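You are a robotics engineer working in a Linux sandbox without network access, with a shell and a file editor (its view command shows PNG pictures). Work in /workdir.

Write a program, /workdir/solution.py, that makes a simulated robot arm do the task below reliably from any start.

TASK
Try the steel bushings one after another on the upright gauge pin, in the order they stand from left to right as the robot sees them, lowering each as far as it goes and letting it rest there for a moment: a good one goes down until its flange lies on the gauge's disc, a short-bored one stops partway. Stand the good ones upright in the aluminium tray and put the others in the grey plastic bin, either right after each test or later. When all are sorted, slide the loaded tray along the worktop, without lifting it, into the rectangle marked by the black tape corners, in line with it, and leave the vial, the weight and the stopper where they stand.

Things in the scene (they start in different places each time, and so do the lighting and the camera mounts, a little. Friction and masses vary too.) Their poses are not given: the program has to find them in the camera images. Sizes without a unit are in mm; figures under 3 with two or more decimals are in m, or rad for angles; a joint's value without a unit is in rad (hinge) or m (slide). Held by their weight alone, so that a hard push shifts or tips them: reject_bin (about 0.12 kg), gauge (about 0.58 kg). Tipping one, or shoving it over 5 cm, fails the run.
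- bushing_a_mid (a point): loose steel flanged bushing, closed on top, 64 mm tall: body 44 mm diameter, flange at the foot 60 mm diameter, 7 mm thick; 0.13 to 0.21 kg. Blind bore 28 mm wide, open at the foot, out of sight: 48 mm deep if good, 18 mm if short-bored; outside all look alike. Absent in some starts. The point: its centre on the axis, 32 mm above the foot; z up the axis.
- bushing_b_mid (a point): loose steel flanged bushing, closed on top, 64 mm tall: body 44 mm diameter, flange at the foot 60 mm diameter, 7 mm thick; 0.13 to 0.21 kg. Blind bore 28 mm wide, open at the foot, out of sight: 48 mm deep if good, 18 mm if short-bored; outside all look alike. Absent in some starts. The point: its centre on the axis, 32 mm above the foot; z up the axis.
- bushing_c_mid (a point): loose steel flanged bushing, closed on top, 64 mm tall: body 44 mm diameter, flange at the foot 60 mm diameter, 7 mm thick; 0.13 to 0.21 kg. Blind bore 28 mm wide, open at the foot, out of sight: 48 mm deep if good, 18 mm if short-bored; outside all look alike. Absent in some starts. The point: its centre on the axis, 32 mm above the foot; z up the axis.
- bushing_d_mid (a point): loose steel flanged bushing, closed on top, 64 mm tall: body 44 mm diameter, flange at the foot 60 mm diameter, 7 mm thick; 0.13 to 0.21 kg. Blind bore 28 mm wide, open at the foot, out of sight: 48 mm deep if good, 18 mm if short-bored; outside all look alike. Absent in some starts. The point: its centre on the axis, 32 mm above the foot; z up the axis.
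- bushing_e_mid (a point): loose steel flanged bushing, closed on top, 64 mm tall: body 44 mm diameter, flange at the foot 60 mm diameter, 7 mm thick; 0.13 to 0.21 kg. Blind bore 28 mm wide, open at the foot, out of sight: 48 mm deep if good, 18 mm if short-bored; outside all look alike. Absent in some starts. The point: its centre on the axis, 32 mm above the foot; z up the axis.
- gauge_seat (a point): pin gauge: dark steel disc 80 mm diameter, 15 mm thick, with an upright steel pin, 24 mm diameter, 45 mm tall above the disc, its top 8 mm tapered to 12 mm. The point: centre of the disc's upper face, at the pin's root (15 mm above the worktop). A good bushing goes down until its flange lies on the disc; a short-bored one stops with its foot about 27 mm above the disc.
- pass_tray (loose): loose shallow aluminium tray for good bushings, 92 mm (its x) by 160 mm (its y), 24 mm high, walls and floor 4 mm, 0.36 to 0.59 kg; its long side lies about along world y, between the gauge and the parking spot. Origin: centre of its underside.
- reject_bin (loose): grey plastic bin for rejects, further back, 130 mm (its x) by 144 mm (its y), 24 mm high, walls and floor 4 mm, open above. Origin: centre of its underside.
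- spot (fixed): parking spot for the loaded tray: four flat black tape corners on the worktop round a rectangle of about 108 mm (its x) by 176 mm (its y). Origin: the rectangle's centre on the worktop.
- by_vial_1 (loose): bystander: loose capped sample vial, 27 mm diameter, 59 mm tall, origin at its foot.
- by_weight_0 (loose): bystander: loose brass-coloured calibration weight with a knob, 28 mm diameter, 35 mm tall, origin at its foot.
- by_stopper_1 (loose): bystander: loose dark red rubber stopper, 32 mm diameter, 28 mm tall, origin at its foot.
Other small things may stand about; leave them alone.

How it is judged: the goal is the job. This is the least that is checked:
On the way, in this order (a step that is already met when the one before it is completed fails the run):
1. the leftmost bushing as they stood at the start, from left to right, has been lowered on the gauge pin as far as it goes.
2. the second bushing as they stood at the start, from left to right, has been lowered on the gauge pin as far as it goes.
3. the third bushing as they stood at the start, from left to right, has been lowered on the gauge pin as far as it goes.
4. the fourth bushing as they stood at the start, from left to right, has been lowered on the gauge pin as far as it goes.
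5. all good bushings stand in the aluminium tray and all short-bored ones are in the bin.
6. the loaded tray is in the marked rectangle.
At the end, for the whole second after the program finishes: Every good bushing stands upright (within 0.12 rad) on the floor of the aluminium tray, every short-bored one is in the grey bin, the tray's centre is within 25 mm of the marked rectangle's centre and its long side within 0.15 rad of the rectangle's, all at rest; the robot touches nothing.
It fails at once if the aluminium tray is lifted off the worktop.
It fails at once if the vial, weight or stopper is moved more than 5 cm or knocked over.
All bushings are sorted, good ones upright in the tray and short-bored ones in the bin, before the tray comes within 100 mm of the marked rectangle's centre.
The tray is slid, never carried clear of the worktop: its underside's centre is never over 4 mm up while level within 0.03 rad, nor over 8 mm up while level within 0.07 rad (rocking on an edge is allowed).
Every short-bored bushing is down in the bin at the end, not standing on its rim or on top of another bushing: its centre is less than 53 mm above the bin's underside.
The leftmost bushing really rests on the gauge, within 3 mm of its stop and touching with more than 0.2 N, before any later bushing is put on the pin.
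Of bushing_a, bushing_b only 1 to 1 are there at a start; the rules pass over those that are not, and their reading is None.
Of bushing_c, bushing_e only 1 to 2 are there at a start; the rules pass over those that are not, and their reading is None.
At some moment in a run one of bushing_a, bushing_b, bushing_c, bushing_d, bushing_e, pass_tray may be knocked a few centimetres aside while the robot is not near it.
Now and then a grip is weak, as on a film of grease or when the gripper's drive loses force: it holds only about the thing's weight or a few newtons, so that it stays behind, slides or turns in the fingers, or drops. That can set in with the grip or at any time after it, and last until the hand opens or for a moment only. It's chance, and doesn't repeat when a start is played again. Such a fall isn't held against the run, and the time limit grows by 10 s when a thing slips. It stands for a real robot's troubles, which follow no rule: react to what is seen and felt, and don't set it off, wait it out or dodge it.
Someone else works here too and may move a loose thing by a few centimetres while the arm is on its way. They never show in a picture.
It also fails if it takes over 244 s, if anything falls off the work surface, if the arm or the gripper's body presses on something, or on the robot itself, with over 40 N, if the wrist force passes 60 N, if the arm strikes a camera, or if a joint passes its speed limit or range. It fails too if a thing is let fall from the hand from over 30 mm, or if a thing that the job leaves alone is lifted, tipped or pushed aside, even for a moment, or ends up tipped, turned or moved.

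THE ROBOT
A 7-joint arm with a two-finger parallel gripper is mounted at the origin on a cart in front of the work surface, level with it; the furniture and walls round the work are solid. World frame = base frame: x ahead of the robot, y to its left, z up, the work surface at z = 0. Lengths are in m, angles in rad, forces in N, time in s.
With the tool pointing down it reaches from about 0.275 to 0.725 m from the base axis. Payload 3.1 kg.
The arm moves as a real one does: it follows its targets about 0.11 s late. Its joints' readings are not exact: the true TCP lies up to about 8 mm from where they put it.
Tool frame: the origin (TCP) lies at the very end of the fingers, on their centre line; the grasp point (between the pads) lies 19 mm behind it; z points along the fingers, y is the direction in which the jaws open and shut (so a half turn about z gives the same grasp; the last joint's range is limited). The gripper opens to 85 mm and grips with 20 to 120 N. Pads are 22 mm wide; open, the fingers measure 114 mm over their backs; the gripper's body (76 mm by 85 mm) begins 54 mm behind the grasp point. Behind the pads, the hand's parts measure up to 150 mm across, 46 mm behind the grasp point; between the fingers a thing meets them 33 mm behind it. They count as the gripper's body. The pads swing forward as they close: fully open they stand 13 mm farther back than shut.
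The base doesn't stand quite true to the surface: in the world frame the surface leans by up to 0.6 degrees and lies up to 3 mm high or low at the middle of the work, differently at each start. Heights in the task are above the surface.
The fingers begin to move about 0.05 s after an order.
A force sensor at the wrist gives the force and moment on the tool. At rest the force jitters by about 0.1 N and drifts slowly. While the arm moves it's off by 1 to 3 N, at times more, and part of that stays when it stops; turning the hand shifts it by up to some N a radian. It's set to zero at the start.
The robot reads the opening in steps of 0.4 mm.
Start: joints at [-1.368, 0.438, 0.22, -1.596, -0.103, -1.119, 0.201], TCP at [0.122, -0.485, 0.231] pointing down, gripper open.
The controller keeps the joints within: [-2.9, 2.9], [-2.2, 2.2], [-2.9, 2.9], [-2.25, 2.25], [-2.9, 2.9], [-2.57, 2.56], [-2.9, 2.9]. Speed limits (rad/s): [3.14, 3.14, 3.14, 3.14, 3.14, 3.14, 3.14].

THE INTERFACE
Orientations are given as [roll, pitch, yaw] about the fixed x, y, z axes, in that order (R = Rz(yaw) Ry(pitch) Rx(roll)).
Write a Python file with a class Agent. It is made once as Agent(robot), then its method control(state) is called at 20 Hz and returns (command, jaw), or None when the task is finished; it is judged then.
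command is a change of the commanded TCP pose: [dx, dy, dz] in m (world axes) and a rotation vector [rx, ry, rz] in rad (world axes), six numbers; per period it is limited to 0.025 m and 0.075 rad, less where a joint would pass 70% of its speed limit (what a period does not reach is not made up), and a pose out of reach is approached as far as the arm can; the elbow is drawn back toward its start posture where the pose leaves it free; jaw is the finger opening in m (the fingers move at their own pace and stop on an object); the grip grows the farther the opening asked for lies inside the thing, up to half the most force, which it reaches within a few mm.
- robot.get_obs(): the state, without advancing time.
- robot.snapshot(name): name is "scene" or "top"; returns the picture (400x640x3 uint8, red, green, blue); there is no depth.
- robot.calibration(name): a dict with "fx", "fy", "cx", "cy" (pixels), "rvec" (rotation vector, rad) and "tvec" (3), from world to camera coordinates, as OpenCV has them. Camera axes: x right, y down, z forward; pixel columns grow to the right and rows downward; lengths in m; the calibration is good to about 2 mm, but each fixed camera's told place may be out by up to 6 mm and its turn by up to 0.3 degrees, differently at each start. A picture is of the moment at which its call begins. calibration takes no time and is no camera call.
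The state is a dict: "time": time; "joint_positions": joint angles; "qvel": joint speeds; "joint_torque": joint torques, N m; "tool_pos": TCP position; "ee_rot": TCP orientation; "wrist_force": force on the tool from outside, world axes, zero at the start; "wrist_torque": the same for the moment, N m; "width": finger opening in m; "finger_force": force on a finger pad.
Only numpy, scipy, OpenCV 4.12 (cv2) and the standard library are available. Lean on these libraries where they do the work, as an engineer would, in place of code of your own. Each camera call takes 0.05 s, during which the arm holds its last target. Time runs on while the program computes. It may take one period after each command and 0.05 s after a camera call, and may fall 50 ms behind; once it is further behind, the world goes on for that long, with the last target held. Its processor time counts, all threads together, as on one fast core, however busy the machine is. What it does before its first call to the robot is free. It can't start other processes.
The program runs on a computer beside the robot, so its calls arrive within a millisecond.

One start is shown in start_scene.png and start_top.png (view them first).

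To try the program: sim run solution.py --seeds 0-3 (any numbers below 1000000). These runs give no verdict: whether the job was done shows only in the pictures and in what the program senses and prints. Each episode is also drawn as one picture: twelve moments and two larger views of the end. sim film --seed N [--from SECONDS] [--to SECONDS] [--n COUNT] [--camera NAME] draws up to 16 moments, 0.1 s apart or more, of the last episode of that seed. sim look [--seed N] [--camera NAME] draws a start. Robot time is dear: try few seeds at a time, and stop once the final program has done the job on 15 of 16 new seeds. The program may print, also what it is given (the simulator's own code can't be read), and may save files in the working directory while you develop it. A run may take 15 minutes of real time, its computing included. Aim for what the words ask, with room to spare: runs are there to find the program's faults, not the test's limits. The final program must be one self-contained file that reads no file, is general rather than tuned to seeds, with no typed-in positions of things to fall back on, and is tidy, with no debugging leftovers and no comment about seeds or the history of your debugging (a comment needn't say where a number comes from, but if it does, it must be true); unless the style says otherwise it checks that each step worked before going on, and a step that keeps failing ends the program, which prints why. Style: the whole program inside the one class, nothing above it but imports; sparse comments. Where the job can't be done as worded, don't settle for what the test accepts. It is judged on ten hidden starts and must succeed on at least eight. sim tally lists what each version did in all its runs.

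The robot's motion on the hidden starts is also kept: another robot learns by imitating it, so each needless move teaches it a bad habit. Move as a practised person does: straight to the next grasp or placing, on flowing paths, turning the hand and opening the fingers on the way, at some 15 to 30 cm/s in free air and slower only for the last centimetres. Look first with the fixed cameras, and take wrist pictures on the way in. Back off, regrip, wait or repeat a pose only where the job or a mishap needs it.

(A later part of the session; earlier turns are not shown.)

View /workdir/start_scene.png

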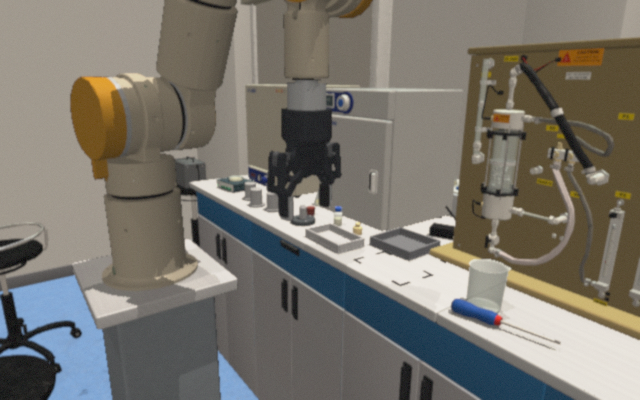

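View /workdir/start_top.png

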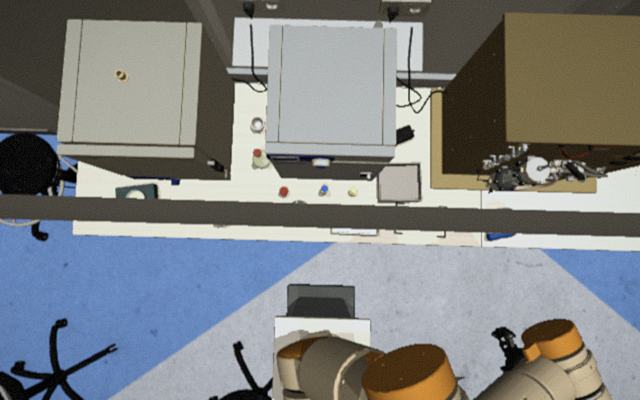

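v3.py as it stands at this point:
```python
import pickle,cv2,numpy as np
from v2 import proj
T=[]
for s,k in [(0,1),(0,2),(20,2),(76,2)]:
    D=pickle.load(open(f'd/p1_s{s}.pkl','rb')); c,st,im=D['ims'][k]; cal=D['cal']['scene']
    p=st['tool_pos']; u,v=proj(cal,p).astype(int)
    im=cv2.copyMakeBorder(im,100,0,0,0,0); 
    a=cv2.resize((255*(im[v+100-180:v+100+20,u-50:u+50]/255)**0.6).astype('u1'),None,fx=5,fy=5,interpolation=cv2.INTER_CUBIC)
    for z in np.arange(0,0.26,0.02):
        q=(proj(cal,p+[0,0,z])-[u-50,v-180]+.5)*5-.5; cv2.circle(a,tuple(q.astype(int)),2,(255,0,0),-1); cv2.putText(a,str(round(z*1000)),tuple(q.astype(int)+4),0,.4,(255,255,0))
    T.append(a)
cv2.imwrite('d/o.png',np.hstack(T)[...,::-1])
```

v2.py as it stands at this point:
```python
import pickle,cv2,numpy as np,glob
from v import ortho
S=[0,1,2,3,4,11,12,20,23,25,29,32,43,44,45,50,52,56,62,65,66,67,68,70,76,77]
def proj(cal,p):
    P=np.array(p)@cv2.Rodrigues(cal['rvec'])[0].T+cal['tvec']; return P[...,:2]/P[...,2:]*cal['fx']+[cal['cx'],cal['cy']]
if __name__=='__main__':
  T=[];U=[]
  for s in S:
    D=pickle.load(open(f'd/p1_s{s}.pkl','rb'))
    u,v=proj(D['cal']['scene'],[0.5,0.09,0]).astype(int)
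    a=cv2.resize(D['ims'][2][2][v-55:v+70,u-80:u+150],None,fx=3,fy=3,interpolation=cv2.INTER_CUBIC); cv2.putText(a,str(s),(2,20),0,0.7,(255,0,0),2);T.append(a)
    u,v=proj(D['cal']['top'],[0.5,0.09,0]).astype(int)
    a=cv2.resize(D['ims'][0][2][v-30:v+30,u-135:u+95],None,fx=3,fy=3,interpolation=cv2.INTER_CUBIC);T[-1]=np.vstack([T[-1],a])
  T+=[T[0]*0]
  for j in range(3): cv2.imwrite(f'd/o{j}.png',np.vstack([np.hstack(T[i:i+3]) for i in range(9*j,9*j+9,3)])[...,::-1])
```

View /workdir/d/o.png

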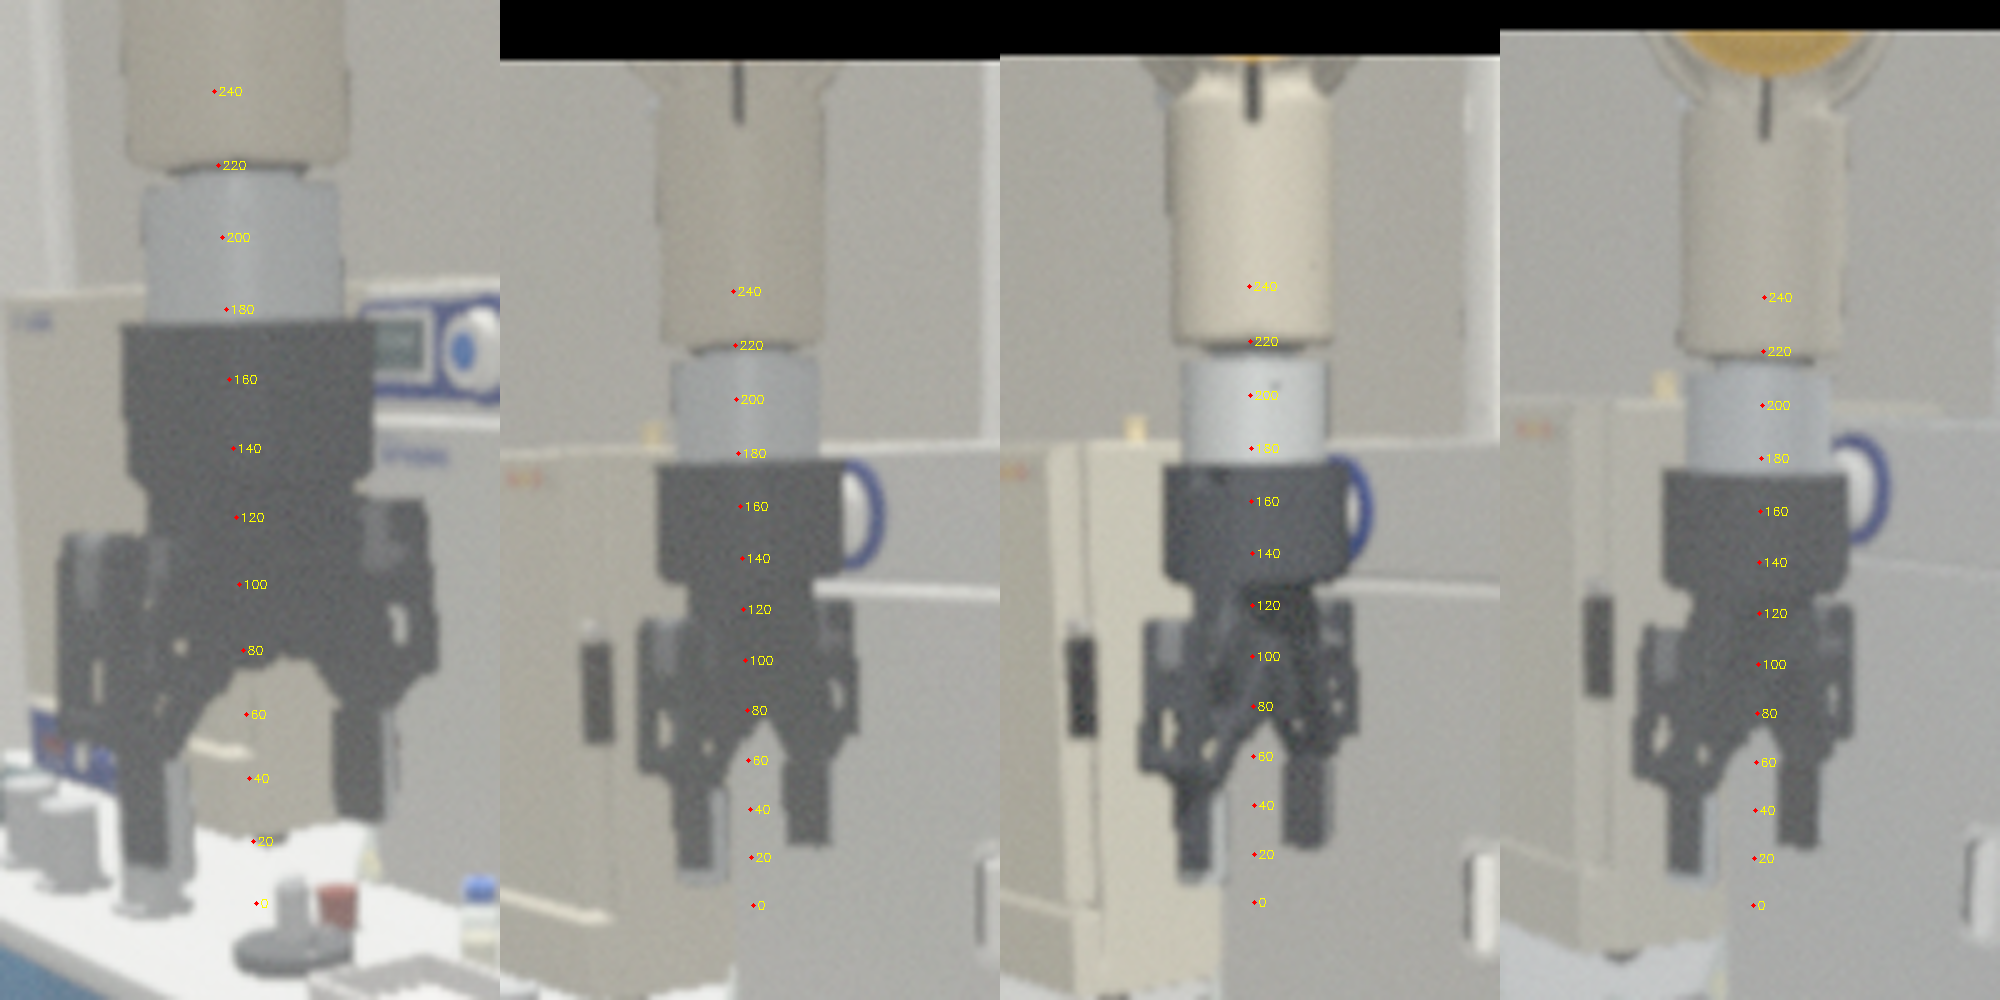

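```bash
cd /workdir; cat > head.py <<'E'
import time
from types import SimpleNamespace

import cv2
import numpy as np
from scipy.linalg import block_diag
from scipy.spatial import cKDTree
from scipy.spatial.transform import Rotation


class Agent:
    """Gauges the bushings, sorts them and parks the tray.

    Things are found by matching their outlines to image edges. One Kalman filter
    holds their poses and the errors of the cameras, the worktop and the arm.
    The job is a generator: `yield` waits one period, `yield BUSY` only if time is short.
    """

    BUSY = "busy"
    DT = 0.05
    BINS = 12
    # Stacked cylinders: radius, bottom, top. The collar's heights count from the TCP.
    ROUND = {
        "bushing": [(0.030, 0.0, 0.007), (0.022, 0.007, 0.064)],
        "gauge": [(0.040, 0.0, 0.015), (0.012, 0.015, 0.057)],
        "collar": [(0.0365, 0.135, 0.175), (0.0285, 0.175, 0.213)],
    }
    HALF = {"tray": (0.046, 0.080), "bin": (0.065, 0.072), "spot": (0.054, 0.088)}
    WALL, RIM = 0.004, 0.024
E
cat > vision.py <<'E'

    # ---- estimator ----

    def init_filter(self):
        self.mean, self.cov, self.slot = np.zeros(0), np.zeros((0, 0)), {}
        for camera in self.calib:
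            self.reset(camera, np.zeros(6), [0.0025] * 3 + [0.0035] * 3)
        self.reset("worktop", np.zeros(3), [0.002, 0.005, 0.005])
        self.reset("arm", np.zeros(9), [0.0035] * 3 + [0.012] * 3 + [0.003] * 3)
        self.reset("held", np.zeros(3), [0.01] * 3)

    def reset(self, name, value, sigma):
        if name not in self.slot:
            self.slot[name] = np.arange(len(value)) + len(self.mean)
            self.mean = np.r_[self.mean, value]
            self.cov = block_diag(self.cov, np.eye(len(value)))
        i = self.slot[name]
        self.mean[i] = value
        self.cov[i, :] = self.cov[:, i] = 0
        self.cov[i, i] = np.square(sigma)

    def linearise(self, model, names):
        value = model()
        jac = np.zeros((len(value), len(self.mean)))
        for i in np.concatenate([self.slot[n] for n in names]):
            self.mean[i] += 1e-5
            jac[:, i] = (model() - value) / 1e-5
            self.mean[i] -= 1e-5
        return value, jac

    def fuse(self, jac, error, noise, gate=np.inf):
        spread = jac @ self.cov @ jac.T + noise
        if error @ np.linalg.solve(spread, error) > gate ** 2:
            return False
        gain = np.linalg.solve(spread, jac @ self.cov).T
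        self.mean += gain @ error
        self.cov -= gain @ spread @ gain.T
        return True

    def constrain(self, model, names, sigma, gate=np.inf):
        value, jac = self.linearise(model, names)
        return self.fuse(jac, -value, np.diag(np.square(sigma)), gate)

    def get(self, name):
        return self.mean[self.slot[name]]

    def on_top(self, xy, height=0.0):
        level, slope_x, slope_y = self.get("worktop")
        xy = np.asarray(xy)
        z = level + slope_x * (xy[..., :1] - 0.5) + slope_y * xy[..., 1:2] + height
        return np.concatenate([xy[..., :2], z], -1)

    def arm_error(self, p):
        azimuth = np.arctan2(p[1], p[0])
        terms = np.array([1.0, np.hypot(p[0], p[1]) - 0.55, azimuth])
        return self.turn(azimuth) @ (terms @ self.get("arm").reshape(3, 3))

    def where(self, name, tool=None):
        if name in ("collar", "held"):
            tool = self.state["tool_pos"] if tool is None else tool
            return tool + self.arm_error(tool) + (self.get("held") if name == "held" else 0)
        return self.on_top(self.get(name))

    def heading(self, name):
        return self.get(name)[2] if name in self.HALF else 0.0

    def kind(self, name):
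        return name if name in self.HALF or name in self.ROUND else "bushing"

    @staticmethod
    def turn(angle):
        c, s = np.cos(angle), np.sin(angle)
        return np.array([[c, -s, 0], [s, c, 0], [0, 0, 1]])

    # ---- cameras ----

    def camera(self, name):
        calib, error = self.calib[name], self.get(name)
        fix = cv2.Rodrigues(error[:3])[0]
        return fix @ cv2.Rodrigues(calib["rvec"])[0], fix @ calib["tvec"] + error[3:]

    def eye(self, name):
        rot, shift = self.camera(name)
        return -rot.T @ shift

    def project(self, name, points):
        rot, shift = self.camera(name)
        p, c = points @ rot.T + shift, self.calib[name]
        return p[..., :2] / p[..., 2:] * (c["fx"], c["fy"]) + (c["cx"], c["cy"])

    def snap(self, camera):
        state = self.robot.get_obs()
        image = self.robot.snapshot(camera)
        self.period_start = time.process_time()
        return SimpleNamespace(camera=camera, image=image, tool=state["tool_pos"])

    def edges(self, shot, low, high, tape=False):
        """Edge points (or dark lines) of the world box low..high, and a score map per direction."""
        box = self.project(shot.camera, np.stack(np.meshgrid(*zip(low, high)), -1).reshape(-1, 3))
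        size = np.array(shot.image.shape[1::-1])
        start = np.clip(box.min(0) - 8, 0, size - 16).astype(int)
        end = np.clip(box.max(0) + 8, start + 16, size).astype(int)
        image = shot.image[start[1]:end[1], start[0]:end[0]].astype(np.float32)
        image = cv2.resize(image, None, fx=2, fy=2, interpolation=cv2.INTER_CUBIC)
        image = cv2.GaussianBlur(image, (0, 0), 1.0)
        if tape:
            grey = cv2.cvtColor(image, cv2.COLOR_RGB2GRAY)
            strength = 0.3 * cv2.morphologyEx(grey, cv2.MORPH_BLACKHAT, np.ones((9, 9)))
            xx, yy, xy = (cv2.Sobel(grey, -1, *d, ksize=5) for d in ((2, 0), (0, 2), (1, 1)))
        else:
            gx, gy = (cv2.Sobel(image, -1, *d, scale=0.25) for d in ((1, 0), (0, 1)))
            xx, yy, xy = (cv2.transform(p, np.full((1, 3), 1 / 3)) for p in (gx * gx, gy * gy, gx * gy))
            strength = np.sqrt(xx + yy)
        angle = 0.5 * np.arctan2(2 * xy, xx - yy)
        nx, ny = np.cos(angle), np.sin(angle)
        rows, cols = np.indices(angle.shape, np.float32)
        ahead, behind = (cv2.remap(strength, cols + s * nx, rows + s * ny, cv2.INTER_LINEAR,
                                   borderMode=cv2.BORDER_REPLICATE) for s in (1, -1))
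        view = SimpleNamespace(camera=shot.camera, tool=shot.tool, origin=start - 0.25)
        view.blind = self.blind_area(shot, view.origin, angle.shape)
        crest = (strength > np.maximum(ahead, behind)) & (strength > 2.2) & (view.blind == 0)
        peak, ahead, behind, angle = strength[crest], ahead[crest], behind[crest], angle[crest]
        view.normal = np.c_[nx[crest], ny[crest]]
        offset = 0.5 * (ahead - behind) / (2 * peak - ahead - behind)
        view.pixel = view.origin + (np.c_[cols[crest], rows[crest]] + offset[:, None] * view.normal) / 2
        view.weight = peak ** 2 / (peak ** 2 + (100 if tape else 20))
        view.tree = cKDTree(np.c_[view.pixel, 2 * np.cos(2 * angle), 2 * np.sin(2 * angle)])
        yield self.BUSY
        view.maps = np.zeros((self.BINS,) + crest.shape, np.float32)
        for k, layer in enumerate(view.maps):
            agree = np.exp(-(np.sin(angle - k * np.pi / self.BINS) / 0.42) ** 2)
            layer[crest] = 4.0 * view.weight * agree
            layer[:] = np.minimum(cv2.GaussianBlur(layer, (9, 9), 1.6), 1.0) - 0.25
        view.maps *= view.blind == 0
        yield self.BUSY
        return view

    def blind_area(self, shot, origin, shape):
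        blind = np.ones(shape, np.uint8)
        blind[2:-2, 2:-2] = 0
        if shot.camera != "top":
            return blind
        # Ceiling fittings hide whole strips of the worktop.
        xs, ys = np.arange(0.3, 0.8, 0.002), np.linspace(-0.7, 0.7, 100)
        grid = self.project("top", self.on_top(np.stack(np.meshgrid(xs, ys, indexing="ij"), -1)))
        strips = cv2.remap(shot.image, grid.astype(np.float32), None, cv2.INTER_LINEAR)
        level = np.percentile(strips.mean(2), 90, axis=1)
        for row in grid[level < 0.75 * level.max()]:
            ends = np.int32(2 * (row[[0, -1]] - origin))
            cv2.line(blind, ends[0], ends[1], 1, 8)
        wrist = shot.tool + (0, 0, 0.4)
        elbow = np.r_[0.3 * shot.tool[:2], 0.8]
        for p in np.r_[np.linspace(shot.tool + (0, 0, 0.06), wrist, 8), np.linspace(wrist, elbow, 10)]:
            centre, rim = 2 * (self.project("top", np.array([p, p + (0, 0.075, 0)])) - origin)
            cv2.circle(blind, np.int32(centre), int(np.linalg.norm(rim - centre)), 1, -1)
        return blind

    # ---- outlines ----

    @staticmethod
    def hidden(points, eye, solids):
        ray, out = eye - points, np.zeros(len(points), bool)
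        for centre, (radius, bottom, top) in solids:
            p = points - centre
            span = np.sort(np.c_[bottom - p[:, 2], top - p[:, 2]] / ray[:, 2:], 1).clip(0, 1)
            nearest = -(p[:, :2] * ray[:, :2]).sum(1) / (ray[:, :2] ** 2).sum(1)
            t = nearest.clip(span[:, 0], span[:, 1])
            inside = np.linalg.norm(p[:, :2] + t[:, None] * ray[:, :2], axis=1) < radius - 3e-4
            out |= inside & (span[:, 1] - span[:, 0] > 1e-6)
        return out

    @staticmethod
    def segment(a, b, spacing):
        a, b = np.array(a), np.array(b)
        n = max(1, round(np.linalg.norm(b - a) / spacing))
        step = (b - a) / n
        return np.c_[a + (np.arange(n)[:, None] + 0.5) * step, np.tile(step, (n, 1))]

    def round_outline(self, kind, eye, spacing):
        side = np.array([-eye[1], eye[0], 0]) / np.hypot(eye[0], eye[1])
        parts = []
        for radius, bottom, top in self.ROUND[kind]:
            n = round(2 * np.pi * radius / spacing)
            a = np.arange(n) * 2 * np.pi / n
            for z in (bottom, top):
                if (kind, z) not in (("collar", 0.135), ("collar", 0.213)):
                    parts.append(np.c_[radius * np.cos(a), radius * np.sin(a), np.full(n, z),
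                                       -spacing * np.sin(a), spacing * np.cos(a), np.zeros(n)])
            parts += [self.segment(s * side + (0, 0, bottom), s * side + (0, 0, top), spacing)
                      for s in (radius, -radius)]
        line = np.vstack(parts)
        return line[~self.hidden(line[:, :3], eye, [(np.zeros(3), c) for c in self.ROUND[kind]])]

    def box_outline(self, kind, eye, spacing):
        half = np.r_[self.HALF[kind], 0]
        signs = np.array([[1, 1, 0], [-1, 1, 0], [-1, -1, 0], [1, -1, 0]])
        parts = []
        for a, b in zip(signs, np.roll(signs, 1, 0)):
            if kind == "spot":
                parts += [self.segment(p * half, p * half + 0.014 * (q - p), spacing / 2)
                          for p, q in ((a, b), (b, a))]
                continue
            rim, inner, up = half - self.WALL / 2, half - self.WALL, np.array([0, 0, 1.0])
            parts.append(self.segment(a * rim + self.RIM * up, b * rim + self.RIM * up, spacing))
            if eye[2] > np.hypot(eye[0], eye[1]):
                continue
            if (a + b) @ (eye - a * half) > 0:
                parts.append(self.segment(a * half, b * half, spacing))
            else:
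                floor = self.segment(a * inner + self.WALL * up, b * inner + self.WALL * up, spacing)
                leaves = floor[:, :3] + eye * (self.RIM - self.WALL) / eye[2]
                parts.append(floor[(np.abs(leaves) < inner)[:, :2].all(1)])
            if a[0] * eye[0] > 0 or a[1] * eye[1] > 0:
                parts.append(self.segment(a * half, a * half + self.RIM * up, spacing))
        return np.vstack(parts)

    def outline(self, camera, kind, centre, yaw, spacing):
        """Visible outline: offsets from the centre, image normals and image lengths."""
        rot = self.turn(yaw)
        shape = self.round_outline if kind in self.ROUND else self.box_outline
        line = shape(kind, (self.eye(camera) - centre) @ rot, spacing)
        points, steps = line[:, :3] @ rot.T, line[:, 3:] @ rot.T
        along = self.project(camera, centre + points + steps) - self.project(camera, centre + points)
        length = np.linalg.norm(along, axis=1) + 1e-9
        return points, along[:, ::-1] * (1, -1) / length[:, None], length

    def support(self, view, kind, centres, yaw=0.0, spacing=0.007):
        """Edge support, in pixels of outline, for a thing at each of some nearby centres."""
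        points, normal, length = self.outline(view.camera, kind, centres.mean(0), yaw, spacing)
        layer = np.rint(np.arctan2(normal[:, 1], normal[:, 0]) * self.BINS / np.pi).astype(np.int32) % self.BINS
        rot, shift = self.camera(view.camera)
        c = self.calib[view.camera]
        u0, v0 = 2 * ((c["cx"], c["cy"]) - view.origin) + 0.5
        lens = np.array([[2 * c["fx"], 0, u0], [0, 2 * c["fy"], v0], [0, 0, 1]])
        a, b = np.float32((centres @ rot.T + shift) @ lens.T), np.float32(points @ rot.T @ lens.T)
        u, v, depth = (a[:, k, None] + b[:, k] for k in range(3))
        height, width = view.blind.shape
        u = (u / depth).astype(np.int32).clip(0, width - 1)
        v = (v / depth).astype(np.int32).clip(0, height - 1)
        return view.maps.take((layer * height + v) * width + u) @ np.float32(length)

    def search(self, views, kind, low, high, step, yaws=(0.0,), height=0.0):
        """Rows of x, y, yaw, support over a grid on the worktop."""
        rows = []
        xs, ys = (np.arange(low[k], high[k], step) for k in (0, 1))
        for strip in np.array_split(ys, max(1, round(len(ys) * step / 0.12))):
            xy = np.stack(np.meshgrid(xs, strip), -1).reshape(-1, 2)
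            centres = self.on_top(xy, height)
            spacing = 0.007 if kind in self.ROUND else 0.012
            for yaw in yaws:
                score = sum(self.support(v, kind, centres, yaw, spacing) for v in views)
                rows.append(np.c_[xy, np.full(len(xy), yaw), score])
                yield self.BUSY
        return np.vstack(rows)

    def cover(self, view, kind, centre, yaw=0.0):
        """Takes a thing that has been explained out of the score maps."""
        points = self.outline(view.camera, kind, centre, yaw, 0.007)[0]
        hull = cv2.convexHull(np.int32(2 * (self.project(view.camera, centre + points) - view.origin) + 0.5))
        mask = np.zeros_like(view.blind)
        cv2.fillConvexPoly(mask, hull, 1)
        cv2.polylines(mask, [hull], True, 1, 4)
        view.maps[:, mask > 0] = 0

    def sight(self, view, name, least=0.3, blockers=()):
        """Fits a thing's outline near where it is expected and feeds the filter."""
        kind, camera = self.kind(name), view.camera
        centre = self.where(name, view.tool)
        points, normal, length = self.outline(camera, kind, centre, self.heading(name), 0.004)
        solids = [(self.where(b, view.tool), c) for b in blockers if b != name for c in self.ROUND[self.kind(b)]]
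        keep = ~self.hidden(centre + points, self.eye(camera), solids)
        if name == "held":
            keep &= points[:, 2] < -self.get("held")[2] - 0.002
        whole = length.sum()
        points, normal, length = points[keep], normal[keep], length[keep]
        if len(points) < 8:
            return False
        anchor = points.mean(0) * (0, 0, 1)
        names = [camera] + {"collar": ["arm"], "held": ["arm", "held"]}.get(name, ["worktop", name])
        _, jac = self.linearise(lambda: np.r_[self.project(camera, self.where(name, view.tool) + anchor),
                                              self.heading(name)], names)
        expected = jac @ self.cov @ jac.T + np.diag([0.3, 0.3, 1e-4])
        pixel = self.project(camera, centre + points)
        spin = self.project(camera, centre + points @ self.turn(0.01).T) - pixel
        lever = np.c_[normal, (spin * normal).sum(1) * (100 if name in self.HALF else 0)]

        angle = np.arctan2(normal[:, 1], normal[:, 0])
        layer = np.rint(angle * self.BINS / np.pi).astype(int) % self.BINS
        reach = np.minimum(3.5 * np.sqrt(expected.diagonal()[:2]), 9)
        shifts = np.stack(np.meshgrid(*[np.arange(-int(r), int(r) + 0.1, 0.5) for r in reach]), -1).reshape(-1, 2)
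        cells = np.rint(2 * (pixel + shifts[:, None] - view.origin)).astype(int)
        cells = cells.clip(0, np.array(view.blind.shape[::-1]) - 1)
        score = view.maps[layer, cells[..., 1], cells[..., 0]] @ length
        best = np.argmax(score - (shifts @ np.linalg.inv(expected[:2, :2]) * shifts).sum(1))
        visible = view.blind[cells[best, :, 1], cells[best, :, 0]] == 0
        if length @ visible < 0.12 * whole or not len(view.pixel):
            return False

        fit = np.r_[shifts[best], 0.0]
        direction = 2 * np.c_[np.cos(2 * angle), np.sin(2 * angle)]
        for tolerance in (1.2, 1.0, 0.8, 0.8):
            moved = pixel + fit[:2] + spin * 100 * fit[2]
            distance, near = view.tree.query(np.c_[moved, direction])
            gap = ((view.pixel[near] - moved) * normal).sum(1)
            weight = length * visible * view.weight[near] * (distance < 2.2) / (1 + (gap / tolerance) ** 2) ** 2
            information = lever.T @ (lever * weight[:, None]) + np.diag([0.02, 0.02, 1.0])
            fit += np.linalg.solve(information + np.diag([0.5, 0.5, 0]), lever.T @ (weight * gap))
        if weight.sum() < least * (length @ visible):
            return False
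        noise = 0.8 * np.linalg.inv(information) + np.diag([0.2 ** 2, 0.2 ** 2, 0.008 ** 2])
        return self.fuse(jac, fit, noise, gate=4.5)

    # ---- finding things ----

    def survey(self, top, scene):
        """Finds the fixtures in the scene picture and ties the two cameras together on them."""
        low, high = np.array([0.36, -0.55, 0.0]), np.array([0.72, 0.3, 0.07])
        margin = np.array([0.08, 0.1, 0.0])
        views = {}
        for shot in (scene, top):
            for tape in (False, True):
                views[shot.camera, tape] = yield from self.edges(shot, low - margin, high + margin, tape)
        for name in ("bin", "tray", "gauge", "spot"):
            view = views["scene", name == "spot"]
            boxy = name in self.HALF
            rows = yield from self.search([view], name, low, high, 0.006 if boxy else 0.004,
                                          np.arange(-0.24, 0.25, 0.08) if boxy else (0.0,))
            x, y, yaw, _ = rows[rows[:, 3].argmax()]
            self.reset(name, [x, y, yaw][:2 + boxy], [0.04, 0.04, 0.1][:2 + boxy])
            if not self.sight(view, name, 0.2):
                raise RuntimeError(f"cannot find the {name}")
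            for tape in (False, True):
                if name != "spot":
                    self.cover(views["scene", tape], name, self.where(name), self.heading(name))
        for name in ("gauge", "spot", "bin", "tray"):
            self.sight(views["top", name == "spot"], name)
            yield self.BUSY

    def find_row(self, shots):
        """Finds the bushings that stand left of the gauge, leftmost first."""
        gauge = self.where("gauge")
        low, high = gauge + (-0.12, 0.0, 0.0), gauge + (0.09, 0.47, 0.0)
        views = []
        for shot in shots:
            views.append((yield from self.edges(shot, low - (0.03, 0.03, 0), high + (0.03, 0.03, 0.07))))
        maps = [view.maps.copy() for view in views]
        for view in views:
            self.cover(view, "gauge", gauge)
        found = []
        while len(found) < 5:
            rows = yield from self.search(views, "bushing", low, high, 0.003)
            for other, distance in [(gauge, 0.066)] + [(f, 0.056) for f in found]:
                rows = rows[np.linalg.norm(rows[:, :2] - other[:2], axis=1) > distance]
            found.append(rows[rows[:, 3].argmax()])
            for view in views:
                self.cover(view, "bushing", self.on_top(found[-1]))
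        for view, saved in zip(views, maps):
            view.maps = saved
        return found, views
E
cat > tv.py <<'E'
import pickle,sys,time,cv2,numpy as np
from types import SimpleNamespace as NS
from v2 import S
cv2.setNumThreads(1)
exec(open('head.py').read()+open('vision.py').read())
def run(g):
    try:
        while 1: next(g)
    except StopIteration as e: return e.value
def draw(a,shot,names,sc=3):
    u,v=a.project(shot.camera,np.array([0.5,0.09,0])).astype(int)
    o=np.array([u-80,v-50] if shot.camera=='scene' else [u-135,v-55]); h=120 if shot.camera=='scene' else 85
    w=300
    im=cv2.resize(shot.image[o[1]:o[1]+h,o[0]:o[0]+w],None,fx=sc,fy=sc,interpolation=cv2.INTER_CUBIC)
    for n in names:
        c=a.where(n,shot.tool); p=a.outline(shot.camera,a.kind(n),c,a.heading(n),0.008)[0]
        for q in (a.project(shot.camera,c+p)-o+.5)*sc-.5: cv2.circle(im,tuple(np.rint(q*8).astype(int)),5,(255,0,0),-1,cv2.LINE_AA,3)
    return im
if __name__=='__main__':
  T=[]
  for s in S:
    D=pickle.load(open(f'd/p1_s{s}.pkl','rb'))
    a=Agent.__new__(Agent); a.calib=D['cal']; a.init_filter()
    sh=[NS(camera=c,image=im,tool=st['tool_pos']) for c,st,im in D['ims']]
    log=[]; os_=a.sight
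    def sg(v,n,*x,**k):
        r=os_(v,n,*x,**k); log.append(v.camera[0]+n[:2]+('+' if r else '-')); return r
    a.sight=sg
    t=time.process_time()
    try: run(a.survey(sh[0],sh[2]))
    except RuntimeError as e: print(s,e); continue
    t1=time.process_time()
    f,views=run(a.find_row([sh[0],sh[2]]))
    t2=time.process_time()
    print(s,'%.2f %.2f'%(t1-t,t2-t1),' '.join(log[4:]),[int(r[3]) for r in f], *[(n,(a.get(n)*1000).round().astype(int).tolist()) for n in('gauge','tray','bin','spot')])
    names=['gauge','tray','bin','spot']
    for i,r in enumerate(f[:4]):
        a.reset(f'b{i}',r[:2],[.01,.01]); names.append(f'b{i}')
    im=np.vstack([draw(a,sh[2],names),draw(a,sh[0],names)]); cv2.putText(im,str(s),(2,20),0,0.7,(255,255,0),2); T.append(im)
  T+=[T[0]*0]*6
  for j in range(5): cv2.imwrite(f'd/o{j}.png',np.vstack([np.hstack(T[i:i+2]) for i in range(6*j,6*j+6,2)])[...,::-1])
E
OMP_NUM_THREADS=1 python3 tv.py
```

```text
0 0.31 0.10 tga+ tsp+ tbi+ ttr+ [61, 47, 48, 0, 0] ('gauge', [504, 90]) ('tray', [492, -92, -7]) ('bin', [623, -257, 8]) ('spot', [487, -348, 60])
1 0.33 0.09 tga+ tsp+ tbi+ ttr+ [74, 72, 64, 0, -1] ('gauge', [491, 102]) ('tray', [482, -125, 78]) ('bin', [615, -261, 48]) ('spot', [487, -299, 3])
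2 0.29 0.10 tga+ tsp+ tbi+ ttr+ [49, 32, 25, 33, -17] ('gauge', [509, 92]) ('tray', [478, -106, -74]) ('bin', [607, -250, 38]) ('spot', [483, -342, 6])
3 0.29 0.09 tga+ tsp+ tbi- ttr+ [79, 77, 61, -5, -6] ('gauge', [481, 76]) ('tray', [476, -105, 5]) ('bin', [613, -266, 58]) ('spot', [472, -325, 71])
4 0.31 0.10 tga+ tsp+ tbi+ ttr+ [40, 30, 25, -4, -5] ('gauge', [492, 73]) ('tray', [471, -94, -38]) ('bin', [604, -254, 7]) ('spot', [471, -304, 67])
11 0.29 0.10 tga+ tsp+ tbi+ ttr+ [49, 39, 26, 0, 0] ('gauge', [485, 82]) ('tray', [467, -103, -58]) ('bin', [601, -268, 66]) ('spot', [475, -357, -49])
12 0.29 0.10 tga+ tsp+ tbi+ ttr+ [82, 80, 64, 63, -15] ('gauge', [510, 95]) ('tray', [480, -97, -55]) ('bin', [615, -252, -55]) ('spot', [473, -314, 89])
20 0.29 0.09 tga+ tsp+ tbi+ ttr+ [37, 27, 5, -4, -6] ('gauge', [494, 72]) ('tray', [481, -131, -74]) ('bin', [608, -262, 19]) ('spot', [487, -323, -53])
23 0.29 0.10 tga+ tsp+ tbi+ ttr+ [49, 47, 40, 4, -4] ('gauge', [497, 96]) ('tray', [487, -131, 50]) ('bin', [622, -243, 39]) ('spot', [484, -350, 9])
25 0.30 0.10 tga+ tsp+ tbi+ ttr+ [52, 33, 36, 40, 0] ('gauge', [497, 81]) ('tray', [481, -145, -18]) ('bin', [612, -253, 3]) ('spot', [471, -364, 4])
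29 0.31 0.11 tga+ tsp+ tbi+ ttr+ [30, 24, 18, 0, 0] ('gauge', [492, 74]) ('tray', [481, -115, -25]) ('bin', [613, -255, -81]) ('spot', [487, -301, -3])
32 0.30 0.09 tga+ tsp- tbi+ ttr+ [80, 68, 62, -15, -15] ('gauge', [473, 88]) ('tray', [472, -137, -29]) ('bin', [612, -249, 59]) ('spot', [485, -324, -7])
43 0.30 0.09 tga+ tsp- tbi+ ttr+ [24, 13, 10, 13, -3] ('gauge', [495, 99]) ('tray', [479, -95, -12]) ('bin', [608, -253, -7]) ('spot', [484, -358, 3])
44 0.29 0.10 tga+ tsp+ tbi- ttr+ [58, 54, 44, 40, -3] ('gauge', [479, 87]) ('tray', [494, -126, 51]) ('bin', [621, -257, 18]) ('spot', [487, -349, 28])
45 0.30 0.10 tga+ tsp+ tbi+ ttr+ [54, 45, 50, 12, 9] ('gauge', [497, 70]) ('tray', [475, -140, -60]) ('bin', [618, -260, 27]) ('spot', [483, -302, -80])
50 0.30 0.10 tga+ tsp+ tbi+ ttr+ [14, 13, 5, 5, -4] ('gauge', [493, 65]) ('tray', [468, -140, -19]) ('bin', [606, -274, 27]) ('spot', [476, -368, 22])
52 0.30 0.10 tga+ tsp+ tbi+ ttr+ [51, 37, 37, -7, -7] ('gauge', [486, 87]) ('tray', [483, -137, -49]) ('bin', [615, -266, -10]) ('spot', [478, -324, -6])
56 0.29 0.10 tga+ tsp+ tbi- ttr+ [27, 16, 14, 10, 0] ('gauge', [491, 79]) ('tray', [483, -102, 61]) ('bin', [624, -256, 76]) ('spot', [481, -327, -20])
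62 0.29 0.09 tga+ tsp+ tbi+ ttr+ [51, 49, 41, 25, 0] ('gauge', [497, 71]) ('tray', [487, -118, 42]) ('bin', [624, -245, -28]) ('spot', [476, -301, 27])
65 0.29 0.10 tga+ tsp+ tbi+ ttr+ [26, 20, 19, 2, 0] ('gauge', [479, 90]) ('tray', [485, -142, 72]) ('bin', [606, -243, 32]) ('spot', [492, -323, -72])
66 cannot find the spot
67 0.29 0.09 tga+ tsp+ tbi+ ttr+ [43, 39, 24, 30, -1] ('gauge', [483, 85]) ('tray', [484, -146, 6]) ('bin', [612, -251, -50]) ('spot', [481, -341, 23])
68 0.29 0.10 tga+ tsp+ tbi- ttr+ [46, 32, 26, 25, 1] ('gauge', [490, 83]) ('tray', [482, -131, -54]) ('bin', [630, -241, 48]) ('spot', [497, -344, 6])
70 0.31 0.09 tga+ tsp+ tbi+ ttr+ [67, 65, 62, -10, -15] ('gauge', [489, 82]) ('tray', [474, -107, 22]) ('bin', [604, -270, -8]) ('spot', [470, -299, -20])
76 0.28 0.09 tga+ tsp+ tbi+ ttr+ [47, 41, 33, -4, -5] ('gauge', [487, 100]) ('tray', [481, -115, 9]) ('bin', [613, -240, 13]) ('spot', [494, -332, 23])
77 0.29 0.10 tga+ tsp+ tbi- ttr+ [45, 42, 43, 1, -1] ('gauge', [489, 79]) ('tray', [475, -117, -8]) ('bin', [610, -263, -36]) ('spot', [491, -344, -5])
```

View /workdir/d/o1.png

View /workdir/d/o2.png

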